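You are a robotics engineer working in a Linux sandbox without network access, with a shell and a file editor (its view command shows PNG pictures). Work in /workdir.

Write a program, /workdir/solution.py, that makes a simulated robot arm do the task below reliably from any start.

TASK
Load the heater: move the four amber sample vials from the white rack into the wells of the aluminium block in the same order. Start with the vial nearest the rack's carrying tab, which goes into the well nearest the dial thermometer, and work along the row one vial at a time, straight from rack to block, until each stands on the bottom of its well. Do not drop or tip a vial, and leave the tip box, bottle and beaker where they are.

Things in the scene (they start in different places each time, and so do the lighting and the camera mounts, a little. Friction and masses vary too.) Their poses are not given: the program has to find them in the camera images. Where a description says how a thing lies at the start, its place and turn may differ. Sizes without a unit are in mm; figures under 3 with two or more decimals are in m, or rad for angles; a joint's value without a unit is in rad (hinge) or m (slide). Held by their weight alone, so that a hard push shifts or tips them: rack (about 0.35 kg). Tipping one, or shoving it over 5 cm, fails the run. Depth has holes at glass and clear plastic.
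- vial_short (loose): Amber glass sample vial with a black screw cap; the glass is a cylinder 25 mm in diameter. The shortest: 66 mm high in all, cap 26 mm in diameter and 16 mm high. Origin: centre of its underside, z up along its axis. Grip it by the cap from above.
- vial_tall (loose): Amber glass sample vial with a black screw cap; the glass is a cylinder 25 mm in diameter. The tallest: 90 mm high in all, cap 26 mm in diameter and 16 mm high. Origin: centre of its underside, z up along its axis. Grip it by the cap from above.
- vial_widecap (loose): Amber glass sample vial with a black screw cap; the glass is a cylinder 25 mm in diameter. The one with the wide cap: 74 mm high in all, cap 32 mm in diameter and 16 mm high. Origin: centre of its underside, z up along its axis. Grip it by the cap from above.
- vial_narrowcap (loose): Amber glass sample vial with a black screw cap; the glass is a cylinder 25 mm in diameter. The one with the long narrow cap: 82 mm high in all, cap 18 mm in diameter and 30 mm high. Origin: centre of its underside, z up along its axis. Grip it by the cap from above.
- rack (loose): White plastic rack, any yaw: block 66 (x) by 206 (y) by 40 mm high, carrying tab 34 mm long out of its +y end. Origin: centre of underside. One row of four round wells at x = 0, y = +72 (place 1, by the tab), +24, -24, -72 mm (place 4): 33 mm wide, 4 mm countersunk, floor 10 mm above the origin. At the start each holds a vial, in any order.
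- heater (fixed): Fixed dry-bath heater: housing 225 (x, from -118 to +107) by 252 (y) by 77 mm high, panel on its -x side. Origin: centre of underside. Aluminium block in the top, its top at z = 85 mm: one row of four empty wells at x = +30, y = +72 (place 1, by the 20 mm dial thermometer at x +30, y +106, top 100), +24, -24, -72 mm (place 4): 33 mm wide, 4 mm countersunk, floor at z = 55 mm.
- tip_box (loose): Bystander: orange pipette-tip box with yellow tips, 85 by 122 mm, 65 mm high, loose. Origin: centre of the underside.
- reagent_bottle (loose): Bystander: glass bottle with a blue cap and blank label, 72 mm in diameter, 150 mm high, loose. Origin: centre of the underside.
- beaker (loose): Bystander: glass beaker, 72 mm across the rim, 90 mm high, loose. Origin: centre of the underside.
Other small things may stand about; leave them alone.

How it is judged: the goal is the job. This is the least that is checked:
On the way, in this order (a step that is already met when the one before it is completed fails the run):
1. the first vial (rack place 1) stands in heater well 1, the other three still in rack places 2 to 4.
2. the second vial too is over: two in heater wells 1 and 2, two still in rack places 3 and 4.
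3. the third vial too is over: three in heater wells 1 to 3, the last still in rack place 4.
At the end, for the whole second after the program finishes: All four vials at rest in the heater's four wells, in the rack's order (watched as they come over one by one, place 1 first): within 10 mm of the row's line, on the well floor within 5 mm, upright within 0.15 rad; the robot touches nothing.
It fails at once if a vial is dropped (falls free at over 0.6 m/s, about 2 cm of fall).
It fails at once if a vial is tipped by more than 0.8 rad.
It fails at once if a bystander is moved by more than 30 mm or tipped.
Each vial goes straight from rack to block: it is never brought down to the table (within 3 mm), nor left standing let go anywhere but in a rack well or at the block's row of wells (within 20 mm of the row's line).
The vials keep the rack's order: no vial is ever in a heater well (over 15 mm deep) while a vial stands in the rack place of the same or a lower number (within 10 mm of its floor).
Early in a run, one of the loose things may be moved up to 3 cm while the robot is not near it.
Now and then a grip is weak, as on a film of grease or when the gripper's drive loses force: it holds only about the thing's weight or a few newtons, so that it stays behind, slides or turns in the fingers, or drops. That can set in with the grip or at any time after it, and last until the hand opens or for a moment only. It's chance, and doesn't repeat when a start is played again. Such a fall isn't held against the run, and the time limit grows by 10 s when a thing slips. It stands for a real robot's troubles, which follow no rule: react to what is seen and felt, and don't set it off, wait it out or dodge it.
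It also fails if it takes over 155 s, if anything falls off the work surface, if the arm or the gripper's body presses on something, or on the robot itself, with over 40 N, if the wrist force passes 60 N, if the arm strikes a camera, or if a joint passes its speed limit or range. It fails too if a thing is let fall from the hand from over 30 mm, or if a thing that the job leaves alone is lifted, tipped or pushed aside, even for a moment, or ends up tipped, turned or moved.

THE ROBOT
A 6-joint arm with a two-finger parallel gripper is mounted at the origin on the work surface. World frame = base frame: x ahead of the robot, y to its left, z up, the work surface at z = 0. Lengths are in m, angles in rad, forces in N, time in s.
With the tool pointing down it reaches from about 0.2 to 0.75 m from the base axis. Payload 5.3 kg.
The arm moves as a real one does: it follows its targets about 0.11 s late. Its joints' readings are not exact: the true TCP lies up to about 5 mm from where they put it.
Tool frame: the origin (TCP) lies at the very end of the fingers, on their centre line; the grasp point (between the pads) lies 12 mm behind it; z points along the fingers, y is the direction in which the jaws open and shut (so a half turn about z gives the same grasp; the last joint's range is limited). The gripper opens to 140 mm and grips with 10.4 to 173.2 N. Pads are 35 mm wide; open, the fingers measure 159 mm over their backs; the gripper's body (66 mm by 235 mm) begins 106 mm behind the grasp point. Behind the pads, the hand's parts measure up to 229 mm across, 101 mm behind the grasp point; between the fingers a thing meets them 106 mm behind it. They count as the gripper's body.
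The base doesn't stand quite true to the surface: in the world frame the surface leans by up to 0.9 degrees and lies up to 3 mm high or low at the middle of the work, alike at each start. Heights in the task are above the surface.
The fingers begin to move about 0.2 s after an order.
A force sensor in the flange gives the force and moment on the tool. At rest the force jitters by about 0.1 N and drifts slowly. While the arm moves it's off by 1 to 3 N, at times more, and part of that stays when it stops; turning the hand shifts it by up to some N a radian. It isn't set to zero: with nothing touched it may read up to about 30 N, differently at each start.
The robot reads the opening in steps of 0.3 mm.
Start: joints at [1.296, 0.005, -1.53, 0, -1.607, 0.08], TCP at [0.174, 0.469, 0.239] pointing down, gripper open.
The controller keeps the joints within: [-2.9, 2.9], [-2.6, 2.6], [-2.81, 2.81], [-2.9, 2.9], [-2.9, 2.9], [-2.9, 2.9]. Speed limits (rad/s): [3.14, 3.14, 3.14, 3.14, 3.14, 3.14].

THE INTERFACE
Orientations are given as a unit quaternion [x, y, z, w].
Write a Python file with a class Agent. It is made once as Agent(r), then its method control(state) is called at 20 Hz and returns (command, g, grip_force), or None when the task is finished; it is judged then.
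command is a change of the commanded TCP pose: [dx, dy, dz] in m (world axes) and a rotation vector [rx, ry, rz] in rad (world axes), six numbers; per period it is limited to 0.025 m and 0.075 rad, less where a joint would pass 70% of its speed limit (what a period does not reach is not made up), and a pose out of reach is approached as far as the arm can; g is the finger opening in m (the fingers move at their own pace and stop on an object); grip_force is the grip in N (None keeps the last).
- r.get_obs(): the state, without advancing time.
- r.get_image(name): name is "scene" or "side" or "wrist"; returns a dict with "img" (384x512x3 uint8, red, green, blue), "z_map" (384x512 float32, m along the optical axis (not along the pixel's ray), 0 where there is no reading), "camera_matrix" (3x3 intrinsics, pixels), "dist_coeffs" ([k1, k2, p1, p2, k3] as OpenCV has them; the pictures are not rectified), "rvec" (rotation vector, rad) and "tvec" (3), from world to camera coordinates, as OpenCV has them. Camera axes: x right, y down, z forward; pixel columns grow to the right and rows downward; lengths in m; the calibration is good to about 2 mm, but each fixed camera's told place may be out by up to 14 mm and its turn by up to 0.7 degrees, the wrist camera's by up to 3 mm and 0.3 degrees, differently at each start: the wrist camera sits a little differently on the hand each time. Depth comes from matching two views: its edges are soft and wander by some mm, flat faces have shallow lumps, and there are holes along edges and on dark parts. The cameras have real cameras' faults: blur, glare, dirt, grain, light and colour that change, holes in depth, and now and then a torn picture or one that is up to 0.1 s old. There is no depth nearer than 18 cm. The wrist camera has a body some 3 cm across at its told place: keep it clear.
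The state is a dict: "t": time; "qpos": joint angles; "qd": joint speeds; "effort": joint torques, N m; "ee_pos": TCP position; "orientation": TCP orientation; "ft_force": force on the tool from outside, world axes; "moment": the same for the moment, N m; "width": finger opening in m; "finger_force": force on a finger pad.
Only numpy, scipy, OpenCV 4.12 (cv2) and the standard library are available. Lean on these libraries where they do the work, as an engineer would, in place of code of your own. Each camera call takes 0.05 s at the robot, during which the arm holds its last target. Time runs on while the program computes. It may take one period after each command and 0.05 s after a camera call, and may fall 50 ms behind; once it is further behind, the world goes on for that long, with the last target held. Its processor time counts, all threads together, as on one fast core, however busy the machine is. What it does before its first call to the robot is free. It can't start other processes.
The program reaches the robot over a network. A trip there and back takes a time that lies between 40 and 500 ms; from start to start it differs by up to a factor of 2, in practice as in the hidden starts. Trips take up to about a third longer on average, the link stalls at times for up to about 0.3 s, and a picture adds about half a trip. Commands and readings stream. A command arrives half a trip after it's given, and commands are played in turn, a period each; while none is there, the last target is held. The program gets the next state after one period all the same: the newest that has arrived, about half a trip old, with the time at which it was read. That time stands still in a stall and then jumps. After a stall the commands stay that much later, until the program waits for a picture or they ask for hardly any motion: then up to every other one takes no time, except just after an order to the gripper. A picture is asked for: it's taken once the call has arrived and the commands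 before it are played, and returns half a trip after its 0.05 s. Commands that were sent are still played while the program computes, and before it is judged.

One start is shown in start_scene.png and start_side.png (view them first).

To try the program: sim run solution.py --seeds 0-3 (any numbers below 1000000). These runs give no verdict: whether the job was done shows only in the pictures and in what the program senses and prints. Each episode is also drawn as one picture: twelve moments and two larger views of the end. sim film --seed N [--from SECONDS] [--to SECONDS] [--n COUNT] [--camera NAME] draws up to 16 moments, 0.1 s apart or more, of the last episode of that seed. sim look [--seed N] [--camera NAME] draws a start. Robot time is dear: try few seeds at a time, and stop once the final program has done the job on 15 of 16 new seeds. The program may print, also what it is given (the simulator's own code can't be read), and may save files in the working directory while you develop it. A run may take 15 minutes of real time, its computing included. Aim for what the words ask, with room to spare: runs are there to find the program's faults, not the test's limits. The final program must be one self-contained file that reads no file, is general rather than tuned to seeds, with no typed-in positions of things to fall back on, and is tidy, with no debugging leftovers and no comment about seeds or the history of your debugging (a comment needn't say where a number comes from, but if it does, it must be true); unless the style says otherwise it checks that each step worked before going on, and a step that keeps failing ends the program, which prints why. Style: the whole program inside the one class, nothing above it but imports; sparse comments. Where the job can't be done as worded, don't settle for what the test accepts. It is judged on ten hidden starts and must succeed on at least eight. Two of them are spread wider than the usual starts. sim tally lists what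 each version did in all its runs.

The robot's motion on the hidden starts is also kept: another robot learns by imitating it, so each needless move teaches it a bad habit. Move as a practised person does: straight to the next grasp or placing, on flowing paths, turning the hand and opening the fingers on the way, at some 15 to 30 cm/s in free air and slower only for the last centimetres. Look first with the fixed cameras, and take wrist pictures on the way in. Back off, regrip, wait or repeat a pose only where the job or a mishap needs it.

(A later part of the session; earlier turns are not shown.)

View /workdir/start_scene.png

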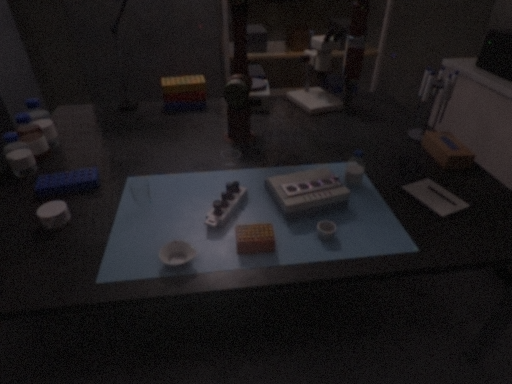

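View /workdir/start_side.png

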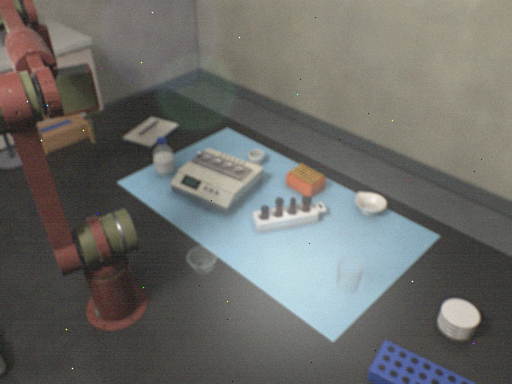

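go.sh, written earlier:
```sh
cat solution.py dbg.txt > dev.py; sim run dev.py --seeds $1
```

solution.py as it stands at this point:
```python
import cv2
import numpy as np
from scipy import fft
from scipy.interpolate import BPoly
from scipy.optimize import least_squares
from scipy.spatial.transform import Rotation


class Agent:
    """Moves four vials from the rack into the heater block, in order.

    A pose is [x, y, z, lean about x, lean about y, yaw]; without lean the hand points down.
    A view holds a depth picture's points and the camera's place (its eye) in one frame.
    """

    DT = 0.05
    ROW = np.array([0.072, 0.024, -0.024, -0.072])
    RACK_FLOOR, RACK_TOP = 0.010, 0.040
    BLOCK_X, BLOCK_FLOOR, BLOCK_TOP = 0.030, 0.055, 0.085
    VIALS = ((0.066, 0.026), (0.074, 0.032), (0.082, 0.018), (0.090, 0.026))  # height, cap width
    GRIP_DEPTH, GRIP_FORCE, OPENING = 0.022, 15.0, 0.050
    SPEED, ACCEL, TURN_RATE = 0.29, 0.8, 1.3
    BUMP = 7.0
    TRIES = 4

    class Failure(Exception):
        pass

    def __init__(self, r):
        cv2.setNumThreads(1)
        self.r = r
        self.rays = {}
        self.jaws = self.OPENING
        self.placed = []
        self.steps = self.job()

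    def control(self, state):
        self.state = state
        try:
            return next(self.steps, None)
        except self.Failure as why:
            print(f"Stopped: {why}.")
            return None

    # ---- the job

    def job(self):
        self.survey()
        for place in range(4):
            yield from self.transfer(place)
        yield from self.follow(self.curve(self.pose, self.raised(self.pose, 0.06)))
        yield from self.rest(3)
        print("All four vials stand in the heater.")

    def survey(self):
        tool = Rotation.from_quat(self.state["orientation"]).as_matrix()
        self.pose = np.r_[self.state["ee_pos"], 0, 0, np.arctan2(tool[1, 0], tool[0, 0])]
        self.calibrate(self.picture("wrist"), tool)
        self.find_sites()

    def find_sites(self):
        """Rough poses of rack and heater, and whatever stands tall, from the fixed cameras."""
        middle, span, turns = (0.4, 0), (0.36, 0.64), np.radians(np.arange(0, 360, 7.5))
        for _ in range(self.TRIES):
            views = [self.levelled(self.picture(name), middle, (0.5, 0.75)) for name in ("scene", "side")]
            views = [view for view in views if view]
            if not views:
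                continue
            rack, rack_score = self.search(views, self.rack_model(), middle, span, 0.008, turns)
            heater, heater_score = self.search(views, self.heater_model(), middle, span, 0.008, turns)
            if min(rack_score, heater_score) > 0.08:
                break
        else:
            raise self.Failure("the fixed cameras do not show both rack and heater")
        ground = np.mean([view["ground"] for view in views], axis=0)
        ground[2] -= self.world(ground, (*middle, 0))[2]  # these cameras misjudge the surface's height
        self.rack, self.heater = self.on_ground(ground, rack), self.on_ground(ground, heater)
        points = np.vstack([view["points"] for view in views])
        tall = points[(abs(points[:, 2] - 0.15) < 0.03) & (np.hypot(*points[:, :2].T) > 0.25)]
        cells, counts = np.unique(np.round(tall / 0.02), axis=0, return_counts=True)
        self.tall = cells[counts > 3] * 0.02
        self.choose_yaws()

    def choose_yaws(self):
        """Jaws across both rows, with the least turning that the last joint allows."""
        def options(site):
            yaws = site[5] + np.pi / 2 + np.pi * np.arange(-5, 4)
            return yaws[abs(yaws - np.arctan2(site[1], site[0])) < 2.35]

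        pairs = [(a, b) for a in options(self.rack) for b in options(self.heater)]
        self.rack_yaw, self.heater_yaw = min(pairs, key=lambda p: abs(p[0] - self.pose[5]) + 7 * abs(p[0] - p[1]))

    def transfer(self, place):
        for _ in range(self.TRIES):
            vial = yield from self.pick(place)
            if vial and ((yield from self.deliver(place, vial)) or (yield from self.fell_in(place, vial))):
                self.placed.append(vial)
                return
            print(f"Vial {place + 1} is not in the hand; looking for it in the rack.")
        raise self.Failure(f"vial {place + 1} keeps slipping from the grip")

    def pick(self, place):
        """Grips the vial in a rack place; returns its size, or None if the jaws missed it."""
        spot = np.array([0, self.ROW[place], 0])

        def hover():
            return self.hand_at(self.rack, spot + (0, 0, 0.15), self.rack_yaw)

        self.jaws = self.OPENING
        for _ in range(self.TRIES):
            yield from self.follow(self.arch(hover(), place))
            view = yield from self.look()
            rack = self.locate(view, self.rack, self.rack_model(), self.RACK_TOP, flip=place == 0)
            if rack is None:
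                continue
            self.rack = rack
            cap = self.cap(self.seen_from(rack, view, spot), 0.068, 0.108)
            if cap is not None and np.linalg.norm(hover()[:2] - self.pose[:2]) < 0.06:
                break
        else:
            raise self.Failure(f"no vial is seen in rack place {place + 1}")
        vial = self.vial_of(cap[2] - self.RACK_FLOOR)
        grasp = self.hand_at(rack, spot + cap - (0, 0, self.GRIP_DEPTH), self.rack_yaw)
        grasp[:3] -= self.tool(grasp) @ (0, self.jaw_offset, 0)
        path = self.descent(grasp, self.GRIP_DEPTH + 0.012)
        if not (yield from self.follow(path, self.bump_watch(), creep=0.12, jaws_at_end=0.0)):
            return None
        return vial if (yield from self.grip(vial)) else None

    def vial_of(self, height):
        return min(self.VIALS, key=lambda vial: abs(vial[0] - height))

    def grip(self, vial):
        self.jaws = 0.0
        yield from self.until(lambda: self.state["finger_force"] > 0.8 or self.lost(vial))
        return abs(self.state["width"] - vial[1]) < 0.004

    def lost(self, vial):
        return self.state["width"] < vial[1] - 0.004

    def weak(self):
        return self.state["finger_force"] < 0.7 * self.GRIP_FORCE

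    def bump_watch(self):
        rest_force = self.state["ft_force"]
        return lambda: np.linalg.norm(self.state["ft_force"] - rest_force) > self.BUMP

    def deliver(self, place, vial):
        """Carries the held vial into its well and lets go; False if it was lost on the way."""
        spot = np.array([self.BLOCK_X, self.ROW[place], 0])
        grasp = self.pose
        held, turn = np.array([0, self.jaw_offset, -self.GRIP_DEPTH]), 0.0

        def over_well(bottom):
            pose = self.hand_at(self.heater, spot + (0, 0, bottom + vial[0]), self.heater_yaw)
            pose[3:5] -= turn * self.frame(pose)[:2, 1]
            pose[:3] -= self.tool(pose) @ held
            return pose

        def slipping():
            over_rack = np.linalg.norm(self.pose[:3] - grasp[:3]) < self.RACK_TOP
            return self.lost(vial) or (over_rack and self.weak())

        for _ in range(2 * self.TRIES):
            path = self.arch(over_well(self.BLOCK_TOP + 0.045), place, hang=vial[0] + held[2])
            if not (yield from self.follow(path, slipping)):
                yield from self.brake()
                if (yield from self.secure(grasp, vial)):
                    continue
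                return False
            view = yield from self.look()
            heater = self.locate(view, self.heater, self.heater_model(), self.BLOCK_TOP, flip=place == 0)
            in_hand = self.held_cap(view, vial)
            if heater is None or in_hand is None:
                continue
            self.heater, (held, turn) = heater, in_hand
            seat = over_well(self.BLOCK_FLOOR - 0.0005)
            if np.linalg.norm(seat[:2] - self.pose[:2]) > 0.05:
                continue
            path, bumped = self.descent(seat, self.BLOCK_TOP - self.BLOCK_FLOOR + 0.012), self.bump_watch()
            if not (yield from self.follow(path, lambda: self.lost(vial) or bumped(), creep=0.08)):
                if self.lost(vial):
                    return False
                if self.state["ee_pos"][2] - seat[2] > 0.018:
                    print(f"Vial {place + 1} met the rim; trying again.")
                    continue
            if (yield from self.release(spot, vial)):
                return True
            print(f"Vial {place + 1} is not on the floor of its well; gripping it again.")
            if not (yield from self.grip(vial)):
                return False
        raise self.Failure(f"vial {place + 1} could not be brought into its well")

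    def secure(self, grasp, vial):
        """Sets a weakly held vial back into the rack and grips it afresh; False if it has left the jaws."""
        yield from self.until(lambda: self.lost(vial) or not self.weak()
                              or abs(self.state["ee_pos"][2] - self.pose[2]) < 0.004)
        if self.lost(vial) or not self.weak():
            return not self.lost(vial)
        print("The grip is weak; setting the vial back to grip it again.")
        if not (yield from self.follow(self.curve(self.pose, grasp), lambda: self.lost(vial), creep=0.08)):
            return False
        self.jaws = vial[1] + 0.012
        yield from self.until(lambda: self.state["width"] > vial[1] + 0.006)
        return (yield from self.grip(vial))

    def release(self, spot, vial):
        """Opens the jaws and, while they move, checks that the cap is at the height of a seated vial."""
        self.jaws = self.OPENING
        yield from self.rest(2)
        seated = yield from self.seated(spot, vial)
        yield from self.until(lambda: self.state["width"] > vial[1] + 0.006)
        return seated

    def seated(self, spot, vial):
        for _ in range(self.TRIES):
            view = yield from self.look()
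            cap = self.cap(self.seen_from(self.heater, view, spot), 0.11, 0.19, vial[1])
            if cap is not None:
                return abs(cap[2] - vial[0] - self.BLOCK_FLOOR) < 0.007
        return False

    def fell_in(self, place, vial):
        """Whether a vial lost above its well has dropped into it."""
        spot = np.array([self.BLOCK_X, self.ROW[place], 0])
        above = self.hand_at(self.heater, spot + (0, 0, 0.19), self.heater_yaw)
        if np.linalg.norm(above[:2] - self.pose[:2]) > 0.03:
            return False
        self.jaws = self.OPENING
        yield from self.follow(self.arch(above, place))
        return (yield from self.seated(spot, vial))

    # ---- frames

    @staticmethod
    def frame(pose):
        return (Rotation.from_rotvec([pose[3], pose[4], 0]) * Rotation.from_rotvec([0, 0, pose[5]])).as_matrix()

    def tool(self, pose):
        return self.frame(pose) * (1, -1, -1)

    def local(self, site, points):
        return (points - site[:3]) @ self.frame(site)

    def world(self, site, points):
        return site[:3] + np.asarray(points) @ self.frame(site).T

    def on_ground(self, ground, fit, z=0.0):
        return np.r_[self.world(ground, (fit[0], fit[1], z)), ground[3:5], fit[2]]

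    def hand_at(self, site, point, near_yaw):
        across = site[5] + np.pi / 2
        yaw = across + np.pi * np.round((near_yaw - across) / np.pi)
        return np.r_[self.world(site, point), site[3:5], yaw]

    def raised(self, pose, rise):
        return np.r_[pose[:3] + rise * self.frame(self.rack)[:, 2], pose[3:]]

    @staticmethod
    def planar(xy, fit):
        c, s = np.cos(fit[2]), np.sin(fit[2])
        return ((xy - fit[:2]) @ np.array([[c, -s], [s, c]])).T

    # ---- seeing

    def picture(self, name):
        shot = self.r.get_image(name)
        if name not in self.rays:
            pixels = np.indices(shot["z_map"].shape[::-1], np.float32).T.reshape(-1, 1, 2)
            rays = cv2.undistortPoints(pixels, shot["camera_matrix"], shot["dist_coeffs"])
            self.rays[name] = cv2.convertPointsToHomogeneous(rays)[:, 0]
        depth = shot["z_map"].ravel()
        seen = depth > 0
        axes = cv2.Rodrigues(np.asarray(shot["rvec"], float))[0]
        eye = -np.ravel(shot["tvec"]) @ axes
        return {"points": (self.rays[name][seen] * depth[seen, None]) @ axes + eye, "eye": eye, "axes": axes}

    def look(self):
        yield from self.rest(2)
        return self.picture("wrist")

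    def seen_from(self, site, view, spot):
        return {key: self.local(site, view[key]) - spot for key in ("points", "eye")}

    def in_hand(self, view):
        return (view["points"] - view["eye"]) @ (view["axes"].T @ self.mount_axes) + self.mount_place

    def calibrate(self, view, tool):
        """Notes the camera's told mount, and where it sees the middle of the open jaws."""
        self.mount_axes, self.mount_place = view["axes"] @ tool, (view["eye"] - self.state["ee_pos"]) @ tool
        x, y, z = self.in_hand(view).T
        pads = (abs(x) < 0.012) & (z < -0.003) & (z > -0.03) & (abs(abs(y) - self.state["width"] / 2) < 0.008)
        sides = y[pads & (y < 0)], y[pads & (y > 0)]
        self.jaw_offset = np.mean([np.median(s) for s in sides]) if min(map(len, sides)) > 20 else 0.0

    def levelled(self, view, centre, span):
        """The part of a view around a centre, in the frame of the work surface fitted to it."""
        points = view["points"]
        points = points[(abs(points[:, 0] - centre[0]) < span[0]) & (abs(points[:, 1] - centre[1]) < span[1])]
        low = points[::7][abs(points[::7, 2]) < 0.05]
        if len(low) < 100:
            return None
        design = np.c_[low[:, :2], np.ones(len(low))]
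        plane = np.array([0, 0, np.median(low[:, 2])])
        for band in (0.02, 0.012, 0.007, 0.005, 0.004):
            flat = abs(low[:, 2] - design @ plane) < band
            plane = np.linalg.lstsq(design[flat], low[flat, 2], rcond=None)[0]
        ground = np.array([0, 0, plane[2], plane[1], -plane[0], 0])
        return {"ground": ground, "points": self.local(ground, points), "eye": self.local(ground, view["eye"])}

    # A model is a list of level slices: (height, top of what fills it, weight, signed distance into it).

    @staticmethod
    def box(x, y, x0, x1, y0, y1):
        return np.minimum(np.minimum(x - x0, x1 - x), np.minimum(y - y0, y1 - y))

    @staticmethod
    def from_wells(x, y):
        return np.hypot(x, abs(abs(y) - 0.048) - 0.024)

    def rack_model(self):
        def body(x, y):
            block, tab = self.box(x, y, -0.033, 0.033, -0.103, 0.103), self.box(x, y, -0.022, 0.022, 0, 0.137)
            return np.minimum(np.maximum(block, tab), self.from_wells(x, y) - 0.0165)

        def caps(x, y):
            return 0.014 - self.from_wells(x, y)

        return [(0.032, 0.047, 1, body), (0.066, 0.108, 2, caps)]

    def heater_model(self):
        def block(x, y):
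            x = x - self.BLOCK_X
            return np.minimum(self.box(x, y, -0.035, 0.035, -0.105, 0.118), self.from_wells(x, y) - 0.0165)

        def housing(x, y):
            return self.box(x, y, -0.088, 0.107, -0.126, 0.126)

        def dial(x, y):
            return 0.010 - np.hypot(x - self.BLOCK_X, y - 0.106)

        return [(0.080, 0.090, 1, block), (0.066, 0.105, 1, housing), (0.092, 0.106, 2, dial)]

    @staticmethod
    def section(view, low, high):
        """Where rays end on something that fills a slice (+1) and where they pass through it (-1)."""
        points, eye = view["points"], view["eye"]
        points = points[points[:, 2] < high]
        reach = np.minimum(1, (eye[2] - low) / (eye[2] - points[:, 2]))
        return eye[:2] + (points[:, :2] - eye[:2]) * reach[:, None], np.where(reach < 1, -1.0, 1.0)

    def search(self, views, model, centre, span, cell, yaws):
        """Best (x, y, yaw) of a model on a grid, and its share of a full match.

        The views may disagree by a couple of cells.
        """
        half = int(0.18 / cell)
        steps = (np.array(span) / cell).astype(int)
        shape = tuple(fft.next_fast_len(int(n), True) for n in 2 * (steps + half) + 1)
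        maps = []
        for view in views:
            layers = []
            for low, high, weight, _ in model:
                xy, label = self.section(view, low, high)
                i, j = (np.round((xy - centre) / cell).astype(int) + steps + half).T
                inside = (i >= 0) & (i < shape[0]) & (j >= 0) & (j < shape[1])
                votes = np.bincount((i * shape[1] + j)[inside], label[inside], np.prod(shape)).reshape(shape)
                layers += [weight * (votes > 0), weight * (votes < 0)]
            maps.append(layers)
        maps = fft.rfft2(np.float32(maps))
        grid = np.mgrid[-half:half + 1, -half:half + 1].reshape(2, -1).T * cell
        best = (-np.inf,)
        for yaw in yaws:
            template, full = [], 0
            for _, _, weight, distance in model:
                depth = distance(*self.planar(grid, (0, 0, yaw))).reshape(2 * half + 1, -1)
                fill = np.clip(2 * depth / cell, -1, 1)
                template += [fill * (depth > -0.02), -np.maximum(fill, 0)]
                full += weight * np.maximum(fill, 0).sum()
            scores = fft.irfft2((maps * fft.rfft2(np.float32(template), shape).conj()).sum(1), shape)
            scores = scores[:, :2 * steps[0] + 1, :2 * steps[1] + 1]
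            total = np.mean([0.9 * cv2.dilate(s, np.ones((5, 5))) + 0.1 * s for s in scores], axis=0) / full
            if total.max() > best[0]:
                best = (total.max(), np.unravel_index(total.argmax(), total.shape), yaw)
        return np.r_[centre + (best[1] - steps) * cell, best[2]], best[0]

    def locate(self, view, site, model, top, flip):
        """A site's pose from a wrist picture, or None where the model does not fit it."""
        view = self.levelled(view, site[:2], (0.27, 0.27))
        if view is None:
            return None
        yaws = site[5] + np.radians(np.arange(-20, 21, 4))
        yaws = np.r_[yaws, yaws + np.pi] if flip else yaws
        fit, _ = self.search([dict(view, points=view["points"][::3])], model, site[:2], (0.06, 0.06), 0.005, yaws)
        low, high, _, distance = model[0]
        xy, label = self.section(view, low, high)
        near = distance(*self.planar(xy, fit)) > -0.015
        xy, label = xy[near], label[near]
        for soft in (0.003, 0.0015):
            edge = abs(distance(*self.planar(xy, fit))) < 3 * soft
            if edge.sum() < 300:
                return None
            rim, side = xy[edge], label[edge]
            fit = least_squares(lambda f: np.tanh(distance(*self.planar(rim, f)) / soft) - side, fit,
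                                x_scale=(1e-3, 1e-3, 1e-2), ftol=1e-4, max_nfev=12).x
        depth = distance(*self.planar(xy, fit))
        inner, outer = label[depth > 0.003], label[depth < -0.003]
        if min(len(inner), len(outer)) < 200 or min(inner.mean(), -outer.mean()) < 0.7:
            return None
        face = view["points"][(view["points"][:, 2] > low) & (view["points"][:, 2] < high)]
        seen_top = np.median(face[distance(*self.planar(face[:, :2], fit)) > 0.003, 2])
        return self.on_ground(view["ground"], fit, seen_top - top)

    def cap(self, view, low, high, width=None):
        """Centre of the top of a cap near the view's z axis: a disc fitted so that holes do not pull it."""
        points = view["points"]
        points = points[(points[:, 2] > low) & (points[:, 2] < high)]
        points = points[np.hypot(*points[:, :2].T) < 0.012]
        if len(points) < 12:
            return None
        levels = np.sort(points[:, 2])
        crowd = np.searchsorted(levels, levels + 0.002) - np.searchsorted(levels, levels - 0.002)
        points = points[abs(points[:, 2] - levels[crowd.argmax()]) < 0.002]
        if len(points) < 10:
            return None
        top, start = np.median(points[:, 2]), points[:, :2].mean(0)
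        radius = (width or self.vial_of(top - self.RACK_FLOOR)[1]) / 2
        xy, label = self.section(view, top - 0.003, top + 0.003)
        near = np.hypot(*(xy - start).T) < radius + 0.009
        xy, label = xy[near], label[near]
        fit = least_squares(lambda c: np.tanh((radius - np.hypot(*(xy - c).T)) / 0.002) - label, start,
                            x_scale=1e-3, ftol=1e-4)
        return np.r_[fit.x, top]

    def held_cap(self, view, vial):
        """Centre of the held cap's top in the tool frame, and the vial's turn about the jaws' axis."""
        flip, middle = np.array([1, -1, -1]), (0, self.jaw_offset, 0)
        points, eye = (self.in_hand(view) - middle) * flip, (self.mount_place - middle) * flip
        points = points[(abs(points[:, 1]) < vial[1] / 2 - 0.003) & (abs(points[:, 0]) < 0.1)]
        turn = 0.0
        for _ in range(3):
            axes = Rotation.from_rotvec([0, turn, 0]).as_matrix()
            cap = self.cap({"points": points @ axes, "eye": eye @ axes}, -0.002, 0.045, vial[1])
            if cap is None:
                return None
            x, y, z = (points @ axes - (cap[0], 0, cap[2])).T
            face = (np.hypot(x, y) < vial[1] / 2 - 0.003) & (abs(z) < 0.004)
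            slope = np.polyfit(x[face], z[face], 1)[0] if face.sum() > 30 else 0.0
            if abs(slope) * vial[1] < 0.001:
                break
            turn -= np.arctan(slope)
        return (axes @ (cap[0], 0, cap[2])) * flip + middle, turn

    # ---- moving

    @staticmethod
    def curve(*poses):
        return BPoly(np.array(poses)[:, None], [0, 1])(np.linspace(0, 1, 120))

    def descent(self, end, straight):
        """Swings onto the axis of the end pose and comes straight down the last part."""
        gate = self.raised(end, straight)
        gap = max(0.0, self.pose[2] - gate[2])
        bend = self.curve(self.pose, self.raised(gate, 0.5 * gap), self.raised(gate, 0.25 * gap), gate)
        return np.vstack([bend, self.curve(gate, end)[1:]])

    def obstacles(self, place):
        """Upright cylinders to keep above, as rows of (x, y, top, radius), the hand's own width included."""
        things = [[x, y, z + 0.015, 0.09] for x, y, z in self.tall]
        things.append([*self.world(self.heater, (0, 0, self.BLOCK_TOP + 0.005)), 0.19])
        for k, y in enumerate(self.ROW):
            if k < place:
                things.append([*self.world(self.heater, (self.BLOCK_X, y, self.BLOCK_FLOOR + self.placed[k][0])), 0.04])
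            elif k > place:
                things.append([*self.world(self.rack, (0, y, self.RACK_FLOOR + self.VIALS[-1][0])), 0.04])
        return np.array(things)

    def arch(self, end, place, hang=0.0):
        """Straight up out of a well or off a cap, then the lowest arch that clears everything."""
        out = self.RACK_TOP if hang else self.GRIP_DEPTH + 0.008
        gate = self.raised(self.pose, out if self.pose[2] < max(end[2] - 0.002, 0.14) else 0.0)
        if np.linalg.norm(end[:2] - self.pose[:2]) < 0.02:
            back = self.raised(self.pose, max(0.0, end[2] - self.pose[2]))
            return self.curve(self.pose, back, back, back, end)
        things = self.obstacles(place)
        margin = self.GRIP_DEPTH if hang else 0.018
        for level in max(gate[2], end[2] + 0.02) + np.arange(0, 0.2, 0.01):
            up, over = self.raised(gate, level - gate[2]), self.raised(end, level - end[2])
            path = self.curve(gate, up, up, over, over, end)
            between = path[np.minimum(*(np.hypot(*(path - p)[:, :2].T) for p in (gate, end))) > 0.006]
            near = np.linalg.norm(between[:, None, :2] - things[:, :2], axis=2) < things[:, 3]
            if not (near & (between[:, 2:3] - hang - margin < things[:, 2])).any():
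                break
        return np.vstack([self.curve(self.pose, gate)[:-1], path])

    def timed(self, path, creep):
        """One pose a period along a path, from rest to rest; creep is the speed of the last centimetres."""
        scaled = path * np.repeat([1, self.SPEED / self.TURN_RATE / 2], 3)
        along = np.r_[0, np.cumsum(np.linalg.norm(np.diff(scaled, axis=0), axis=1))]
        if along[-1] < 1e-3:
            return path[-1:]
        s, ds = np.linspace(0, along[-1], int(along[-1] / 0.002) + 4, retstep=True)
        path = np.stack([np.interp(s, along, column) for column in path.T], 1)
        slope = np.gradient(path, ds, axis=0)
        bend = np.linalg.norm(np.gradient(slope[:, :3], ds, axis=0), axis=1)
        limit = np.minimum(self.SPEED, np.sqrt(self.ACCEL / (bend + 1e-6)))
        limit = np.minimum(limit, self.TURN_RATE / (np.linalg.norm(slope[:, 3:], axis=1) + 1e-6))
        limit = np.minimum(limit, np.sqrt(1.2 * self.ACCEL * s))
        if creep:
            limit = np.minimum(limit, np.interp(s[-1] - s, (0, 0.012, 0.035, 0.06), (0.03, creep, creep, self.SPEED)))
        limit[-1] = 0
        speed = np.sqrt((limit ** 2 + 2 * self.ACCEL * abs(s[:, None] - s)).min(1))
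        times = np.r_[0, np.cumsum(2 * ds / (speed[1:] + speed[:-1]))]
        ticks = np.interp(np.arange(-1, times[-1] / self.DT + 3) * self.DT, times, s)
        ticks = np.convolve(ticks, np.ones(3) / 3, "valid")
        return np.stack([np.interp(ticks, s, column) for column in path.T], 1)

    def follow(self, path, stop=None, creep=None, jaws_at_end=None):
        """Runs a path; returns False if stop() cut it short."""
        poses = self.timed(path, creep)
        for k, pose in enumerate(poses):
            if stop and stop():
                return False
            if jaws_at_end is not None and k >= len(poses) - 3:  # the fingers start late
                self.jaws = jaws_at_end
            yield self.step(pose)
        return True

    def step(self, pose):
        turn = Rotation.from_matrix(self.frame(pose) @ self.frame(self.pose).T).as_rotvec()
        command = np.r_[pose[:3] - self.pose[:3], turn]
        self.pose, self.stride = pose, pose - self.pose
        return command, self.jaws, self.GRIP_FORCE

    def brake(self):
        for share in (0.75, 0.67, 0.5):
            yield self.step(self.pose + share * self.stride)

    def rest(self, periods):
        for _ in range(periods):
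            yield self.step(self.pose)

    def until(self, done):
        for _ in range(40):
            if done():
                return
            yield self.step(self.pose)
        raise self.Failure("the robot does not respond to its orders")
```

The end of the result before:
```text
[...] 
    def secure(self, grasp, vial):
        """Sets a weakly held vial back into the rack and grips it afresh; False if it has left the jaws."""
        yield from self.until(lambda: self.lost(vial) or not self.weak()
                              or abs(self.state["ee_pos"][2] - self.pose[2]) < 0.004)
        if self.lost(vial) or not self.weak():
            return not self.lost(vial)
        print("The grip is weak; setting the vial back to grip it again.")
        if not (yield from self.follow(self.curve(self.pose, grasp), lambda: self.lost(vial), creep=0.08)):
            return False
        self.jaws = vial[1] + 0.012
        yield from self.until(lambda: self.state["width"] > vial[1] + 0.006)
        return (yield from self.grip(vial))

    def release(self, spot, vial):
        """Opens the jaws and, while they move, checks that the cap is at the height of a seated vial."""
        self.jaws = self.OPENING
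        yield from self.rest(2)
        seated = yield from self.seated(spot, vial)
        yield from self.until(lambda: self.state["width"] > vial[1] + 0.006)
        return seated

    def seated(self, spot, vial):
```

```bash
cd /workdir; cat > t7.py <<'E'
import pickle,sys,numpy as np
A=[];B=[]
for f in sys.argv[1:]:
    if '17396' in f: continue
    log,pics=pickle.load(open(f,'rb'));ids={id(l[0]):i for i,l in enumerate(log)}
    for p in pics[3:]:
        if p[4][2]<.14 and p[3]['width']<.045 or (p[3]['width']<.045 and p[4][2]<.16): continue
        i=ids[id(p[3])];F=np.array([l[0]['ft_force'] for l in log[i:i+22]])
        A.append(np.linalg.norm(F-F[0],axis=1).max());B.append(np.linalg.norm(F[1:]-F[1],axis=1).max())
print(len(A),np.sort(A)[-6:],np.sort(B)[-6:])
E
python3 t7.py old/r* data/r*
```

```text
154 [4.55614918 4.57413286 4.58140452 4.60152267 4.64828742 4.86175783] [3.59014906 3.606195   3.70703725 4.45436901 4.58310902 4.84822276]
```

```bash
cd /workdir; sed -i 's/rest_force = self.state\["ft_force"\]/rest_force = self.r.get_obs()["ft_force"]/' solution.py; sim run solution.py --seeds 100-107
```

```text
seed 100: ran (38.9 s, 0.17 s of it while the program computed)
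  peaks (forces smoothed over 0.04 s; joint_speed as a share of its limit): {'wrist_N': 3.66, 'joint_speed': 0.34}
  printed:
    All four vials stand in the heater.
seed 101: ran (37.08 s, 0.19 s of it while the program computed)
  peaks (forces smoothed over 0.04 s; joint_speed as a share of its limit): {'wrist_N': 2.85, 'joint_speed': 0.33}
  printed:
    All four vials stand in the heater.
seed 102: ran (40.64 s, 0.13 s of it while the program computed)
  peaks (forces smoothed over 0.04 s; joint_speed as a share of its limit): {'wrist_N': 3.06, 'joint_speed': 0.43}
  printed:
    All four vials stand in the heater.
seed 103: ran (38.46 s, 0.17 s of it while the program computed)
  peaks (forces smoothed over 0.04 s; joint_speed as a share of its limit): {'wrist_N': 3.77, 'joint_speed': 0.25}
  printed:
    All four vials stand in the heater.
seed 104: ran (38.9 s, 0.11 s of it while the program computed)
  peaks (forces smoothed over 0.04 s; joint_speed as a share of its limit): {'wrist_N': 2.92, 'joint_speed': 0.4}
  printed:
    All four vials stand in the heater.
seed 105: ran (36.23 s, 0.11 s of it while the program computed)
  peaks (forces smoothed over 0.04 s; joint_speed as a share of its limit): {'wrist_N': 5.56, 'joint_speed': 0.28}
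  printed:
    All four vials stand in the heater.
seed 106: ran (37.61 s, 0.14 s of it while the program computed)
  peaks (forces smoothed over 0.04 s; joint_speed as a share of its limit): {'wrist_N': 4.37, 'joint_speed': 0.25}
  printed:
    All four vials stand in the heater.
seed 107: ran (35.51 s, 0.16 s of it while the program computed)
  peaks (forces smoothed over 0.04 s; joint_speed as a share of its limit): {'wrist_N': 2.83, 'joint_speed': 0.22}
  printed:
    All four vials stand in the heater.
seed 100 drawn, picture: /workdir/pics/film_40_100.png
seed 101 drawn, picture: /workdir/pics/film_40_101.png
seed 102 drawn, picture: /workdir/pics/film_40_102.png
seed 103 drawn, picture: /workdir/pics/film_40_103.png
seed 104 drawn, picture: /workdir/pics/film_40_104.png
seed 105 drawn, picture: /workdir/pics/film_40_105.png
seed 106 drawn, picture: /workdir/pics/film_40_106.png
seed 107 drawn, picture: /workdir/pics/film_40_107.png
8 run
```

```bash
cd /workdir; sim run solution.py --seeds 108-115 | grep -v drawn; cat > mo.py <<'E'
import cv2,glob,numpy as np
for n,rg in(('a',range(100,108)),('b',range(108,116))):
    t=[]
    for s in rg:
        im=cv2.imread(glob.glob('pics/film_*_%d.png'%s)[0])
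        first=cv2.resize(im[65:175,60:270],(480,250));last=cv2.resize(im[515:625,960:1170],(480,250))
        t.append(np.vstack([first,last,cv2.resize(im[760:1060,720:1120],(480,360))]))
    cv2.imwrite('m%s.png'%n,np.vstack([np.hstack(t[:4]),np.hstack(t[4:])]))
E
python3 mo.py
```

View /workdir/ma.png

View /workdir/mb.png

```text
seed 108: ran (35.5 s, 0.13 s of it while the program computed)
  peaks (forces smoothed over 0.04 s; joint_speed as a share of its limit): {'wrist_N': 2.78, 'joint_speed': 0.5}
  printed:
    All four vials stand in the heater.
seed 109: ran (43.99 s, 0.17 s of it while the program computed)
  peaks (forces smoothed over 0.04 s; joint_speed as a share of its limit): {'wrist_N': 4.51, 'joint_speed': 0.24}
  printed:
    All four vials stand in the heater.
seed 110: ran (41.81 s, 0.28 s of it while the program computed)
  peaks (forces smoothed over 0.04 s; joint_speed as a share of its limit): {'wrist_N': 2.94, 'joint_speed': 0.28}
  printed:
    The grip is weak; setting the vial back to grip it again.
    All four vials stand in the heater.
seed 111: ran (35.99 s, 0.17 s of it while the program computed)
  peaks (forces smoothed over 0.04 s; joint_speed as a share of its limit): {'wrist_N': 3.1, 'joint_speed': 0.2}
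  printed:
    All four vials stand in the heater.
seed 112: ran (37.91 s, 0.14 s of it while the program computed)
  peaks (forces smoothed over 0.04 s; joint_speed as a share of its limit): {'wrist_N': 4.02, 'joint_speed': 0.28}
  printed:
    All four vials stand in the heater.
seed 113: ran (36.45 s, 0.16 s of it while the program computed)
  peaks (forces smoothed over 0.04 s; joint_speed as a share of its limit): {'wrist_N': 4.02, 'joint_speed': 0.41}
  printed:
    The grip is weak; setting the vial back to grip it again.
    All four vials stand in the heater.
seed 114: ran (35.54 s, 0.14 s of it while the program computed)
  peaks (forces smoothed over 0.04 s; joint_speed as a share of its limit): {'wrist_N': 2.88, 'joint_speed': 0.54}
  printed:
    All four vials stand in the heater.
seed 115: ran (41.53 s, 0.14 s of it while the program computed)
  peaks (forces smoothed over 0.04 s; joint_speed as a share of its limit): {'wrist_N': 5.87, 'joint_speed': 0.3}
  printed:
    All four vials stand in the heater.
8 run
```

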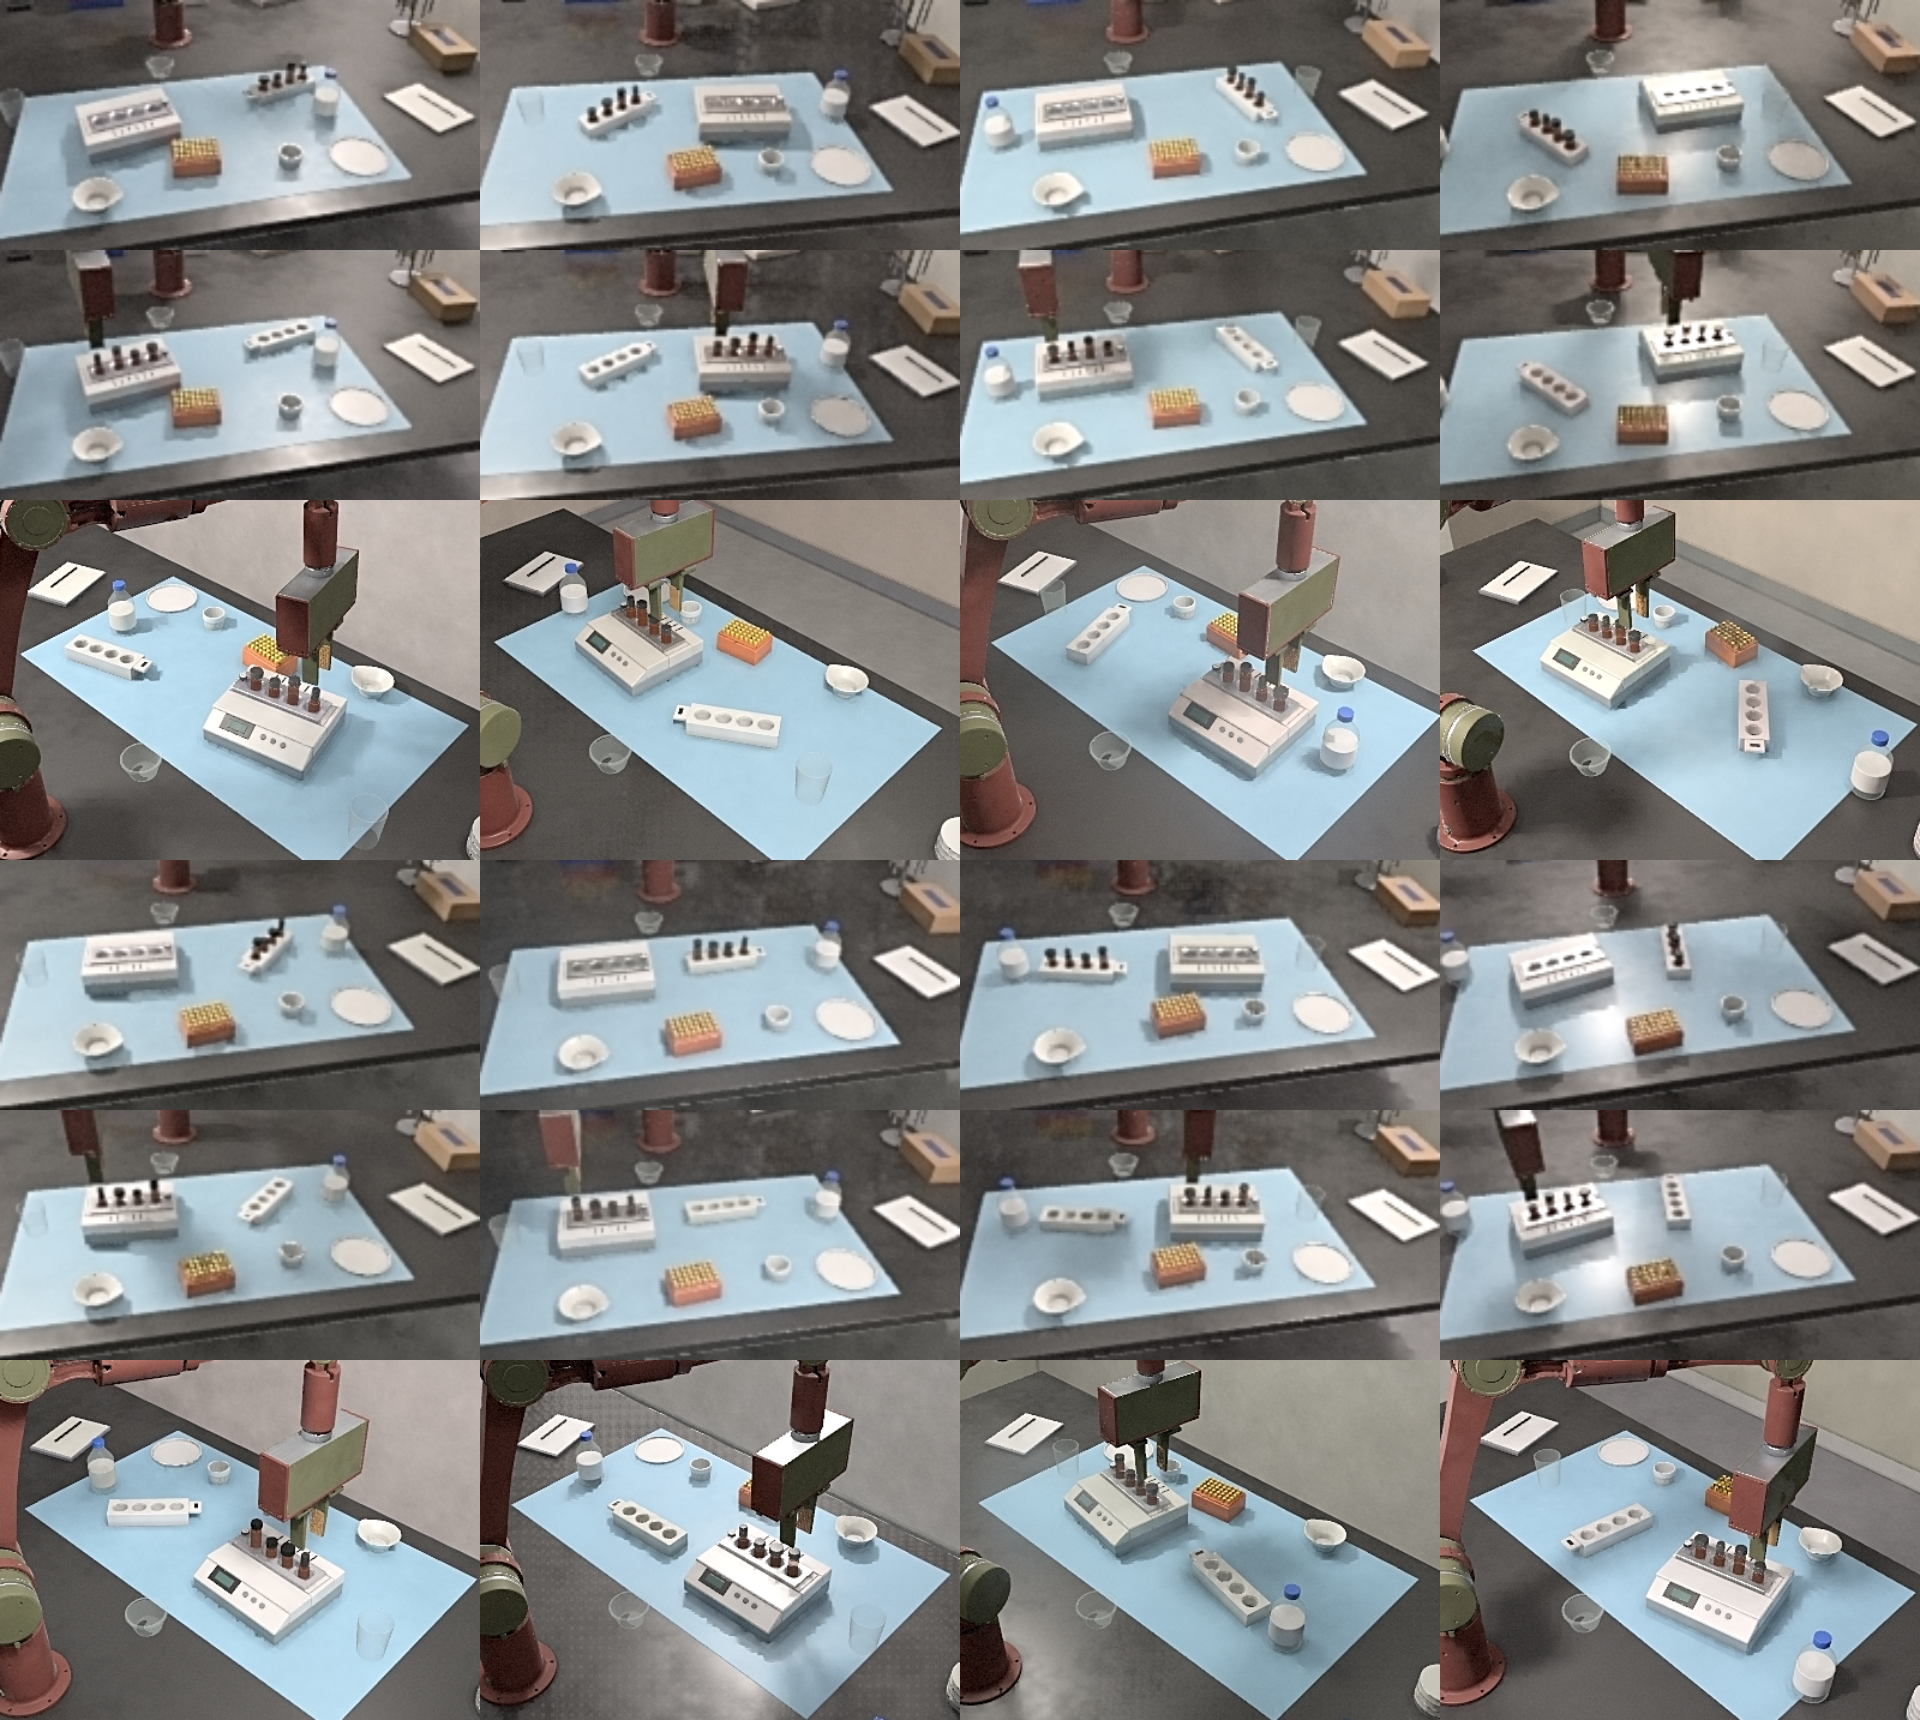

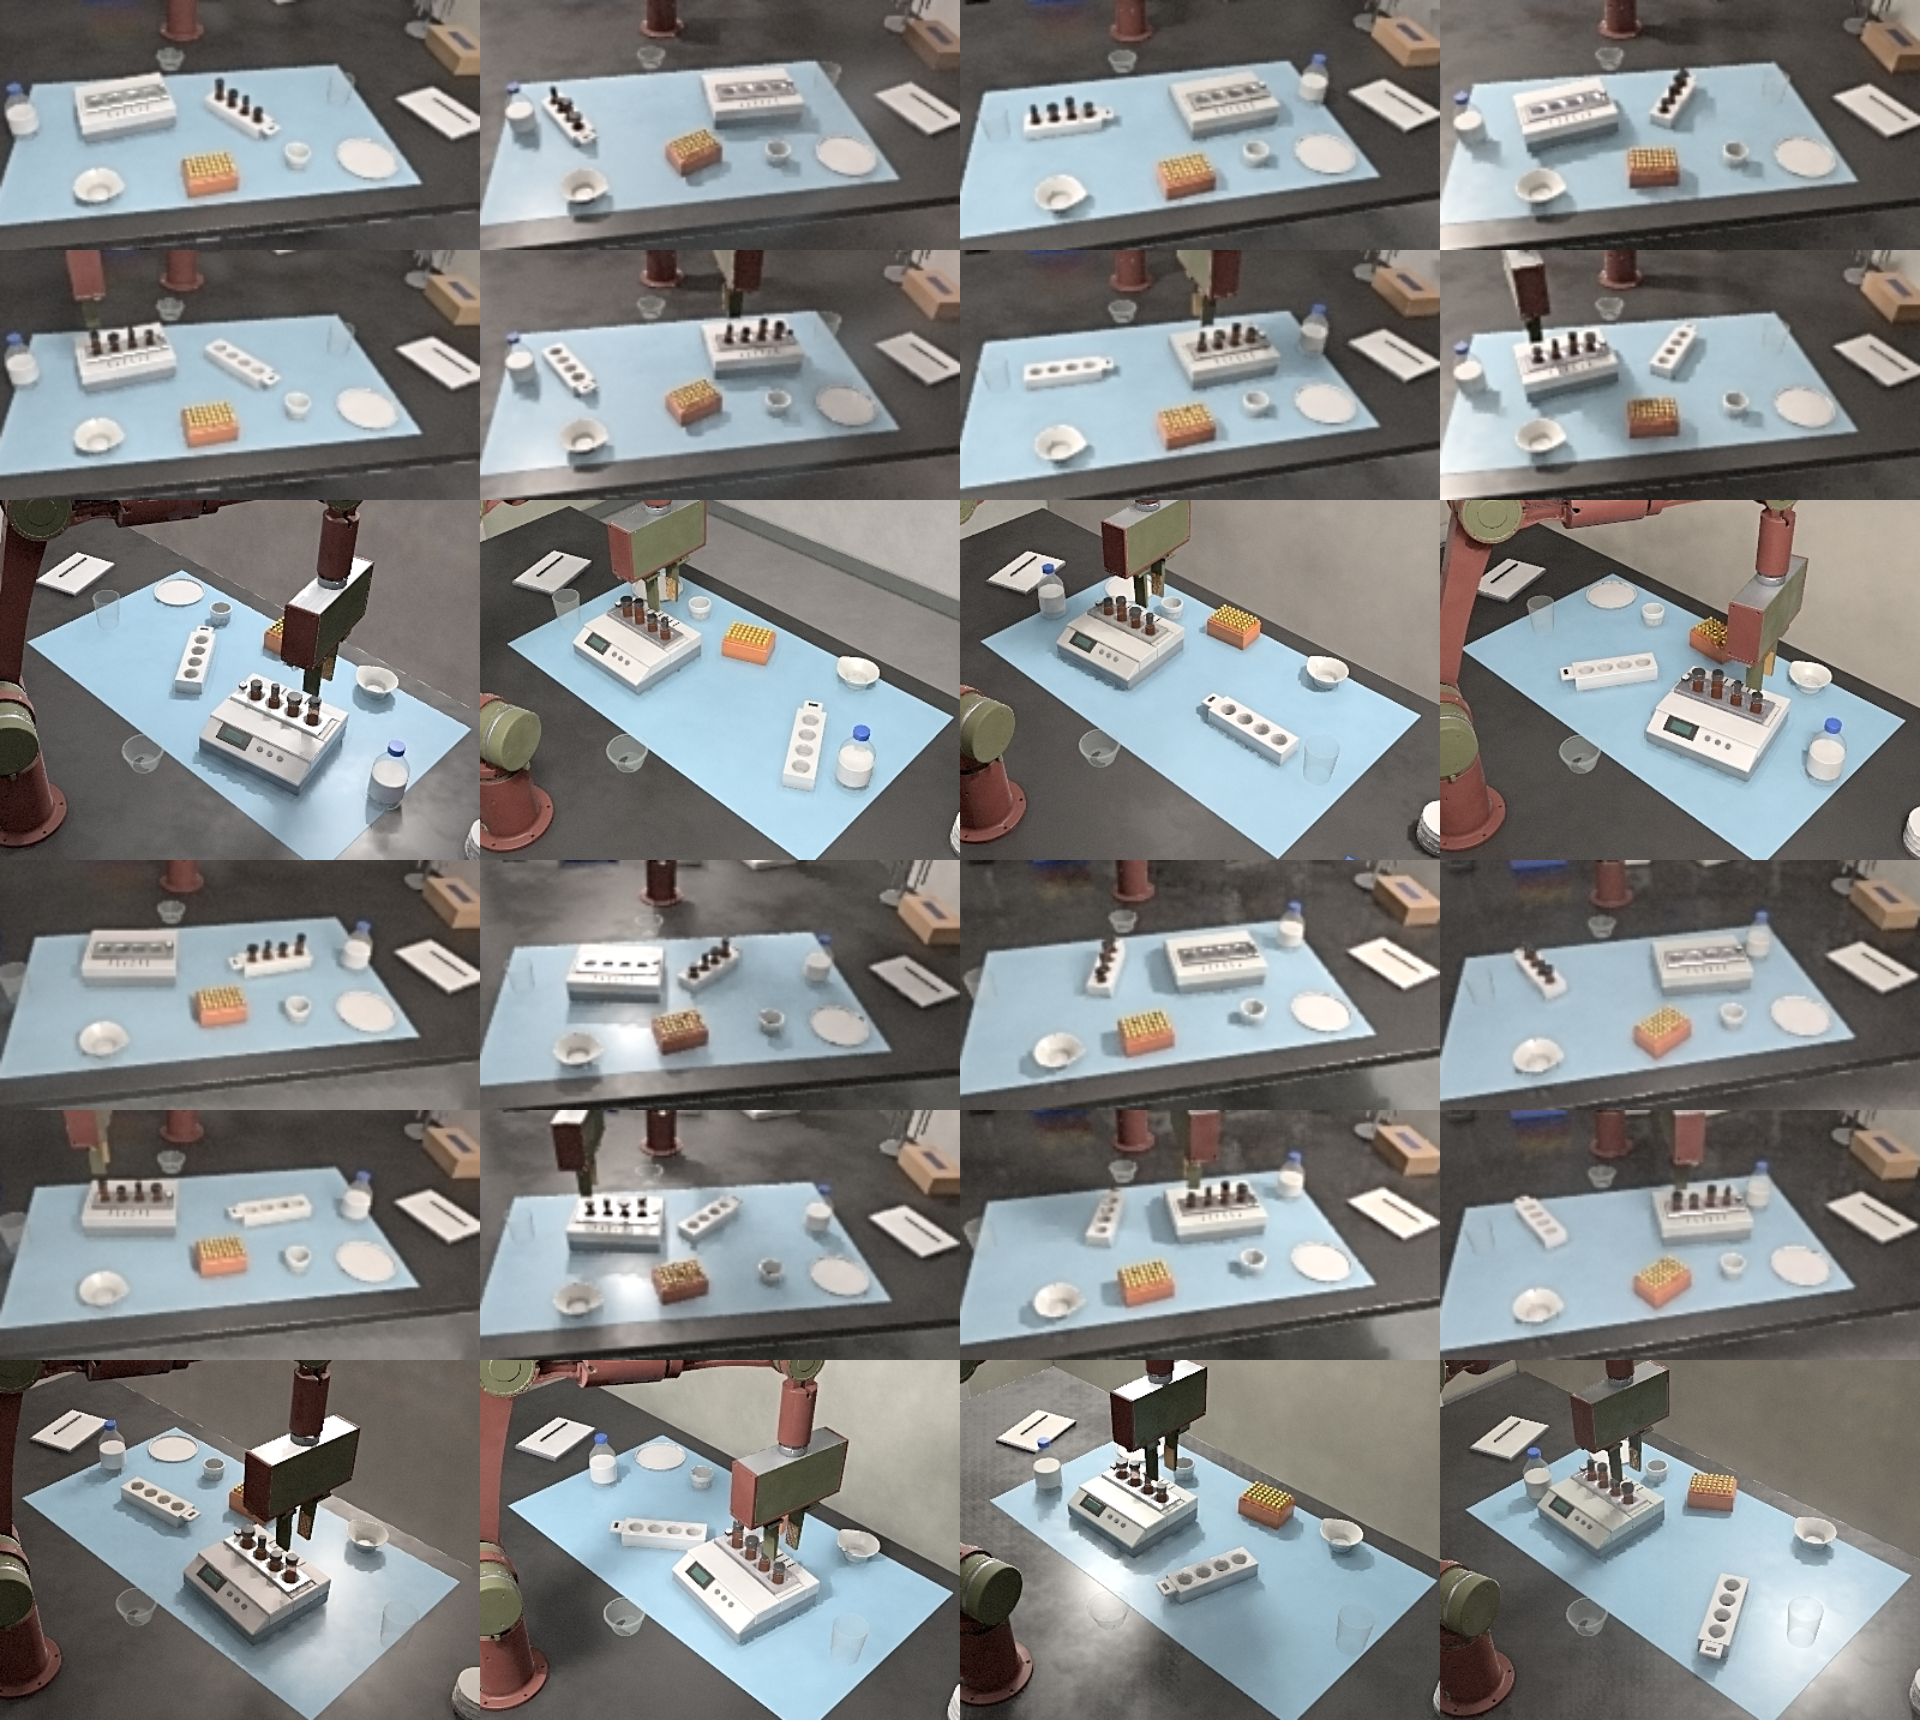

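```bash
cd /workdir; sim film --seed 109 --from 20 --to 39 --n 16 --camera side; sim tally | tail -20
```

```text
picture: /workdir/pics/part_1_109.png
version 1, grab.py: 2 runs, on seeds 0-1; peak wrist force 0 N, highest fall 0 mm, largest shift of a thing to be left alone 0 mm
version 2, grab.py: 6 runs, on seeds 2-7; peak wrist force 0 N, highest fall 0 mm, largest shift of a thing to be left alone 0 mm
version 3, grab2.py: 3 runs, on seeds 0-2; peak wrist force 2 N, highest fall 0 mm, largest shift of a thing to be left alone 0 mm
version 4, dev.py: 2 runs, on seeds 0-1; peak wrist force 5 N, highest fall 0 mm, largest shift of a thing to be left alone 0 mm
version 5, dev.py: 6 runs, on seeds 2-7; peak wrist force 4 N, highest fall 0 mm, largest shift of a thing to be left alone 0 mm
version 6, dev.py: 10 runs, on seeds 8-17; peak wrist force 5 N, highest fall 0 mm, largest shift of a thing to be left alone 0 mm
version 7, dev.py: 2 runs, on seeds 20-21; peak wrist force 33 N, highest fall 48 mm, largest shift of a thing to be left alone 0 mm
version 8, dev.py: 1 runs, on seeds 22; peak wrist force 4 N, highest fall 0 mm, largest shift of a thing to be left alone 0 mm
version 9, solution.py as it stands: 16 runs, on seeds 100-115; peak wrist force 6 N, highest fall 0 mm, largest shift of a thing to be left alone 0 mm
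```

View /workdir/pics/part_1_109.png

```bash
cd /workdir; rm -rf old data dev.py p __pycache__ v*.png m[ab].png log.txt t[0-9].py an*.py grab*.py coarse.py top.py v[23].py vis.py sl.py tr.py pl.py mo.py go.sh dbg.txt inj.txt; ls; grep -n '#' solution.py
```

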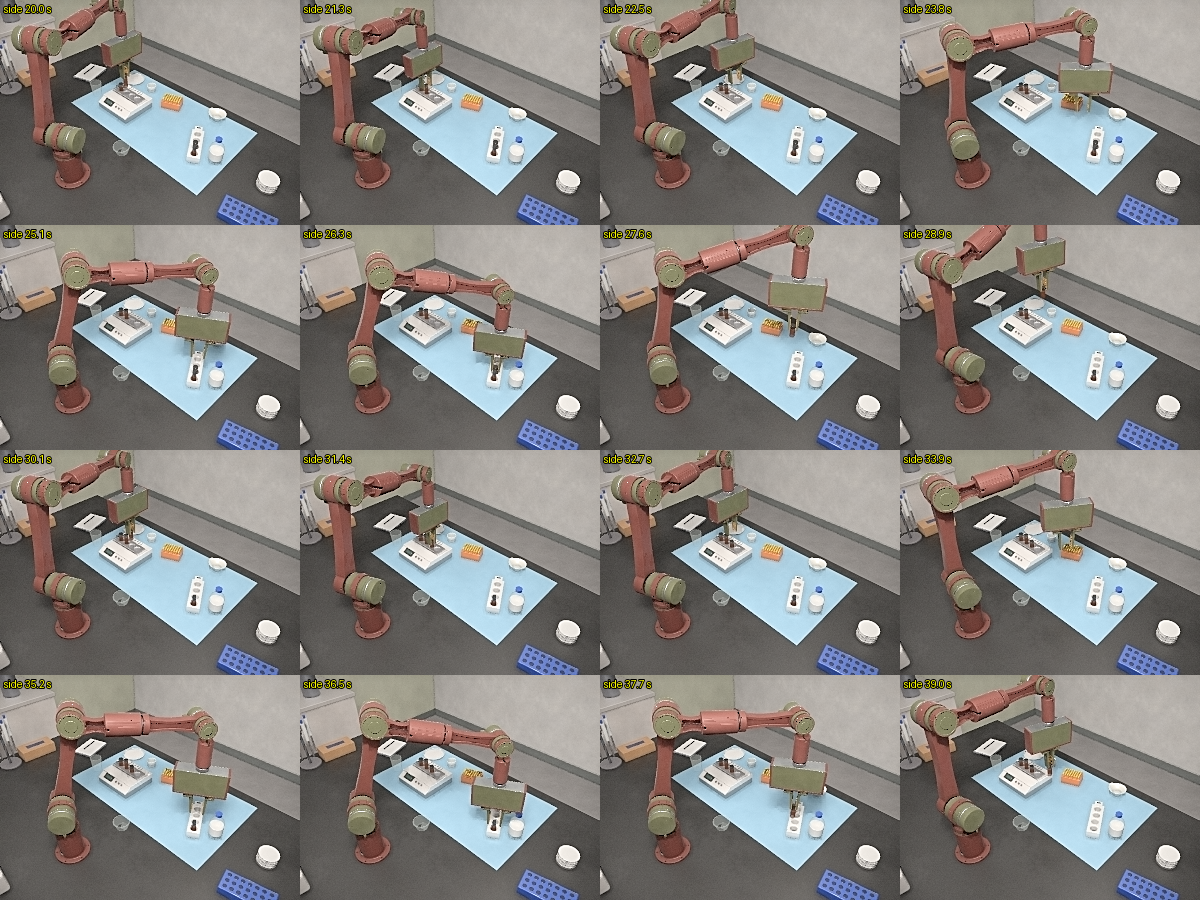

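```text
pics
solution.py
start_scene.png
start_side.png
20:    VIALS = ((0.066, 0.026), (0.074, 0.032), (0.082, 0.018), (0.090, 0.026))  # height, cap width
45:    # ---- the job
76:        ground[2] -= self.world(ground, (*middle, 0))[2]  # these cameras misjudge the surface's height
233:    # ---- frames
264:    # ---- seeing
311:    # A model is a list of level slices: (height, top of what fills it, weight, signed distance into it).
454:    # ---- moving
524:            if jaws_at_end is not None and k >= len(poses) - 3:  # the fingers start late
```

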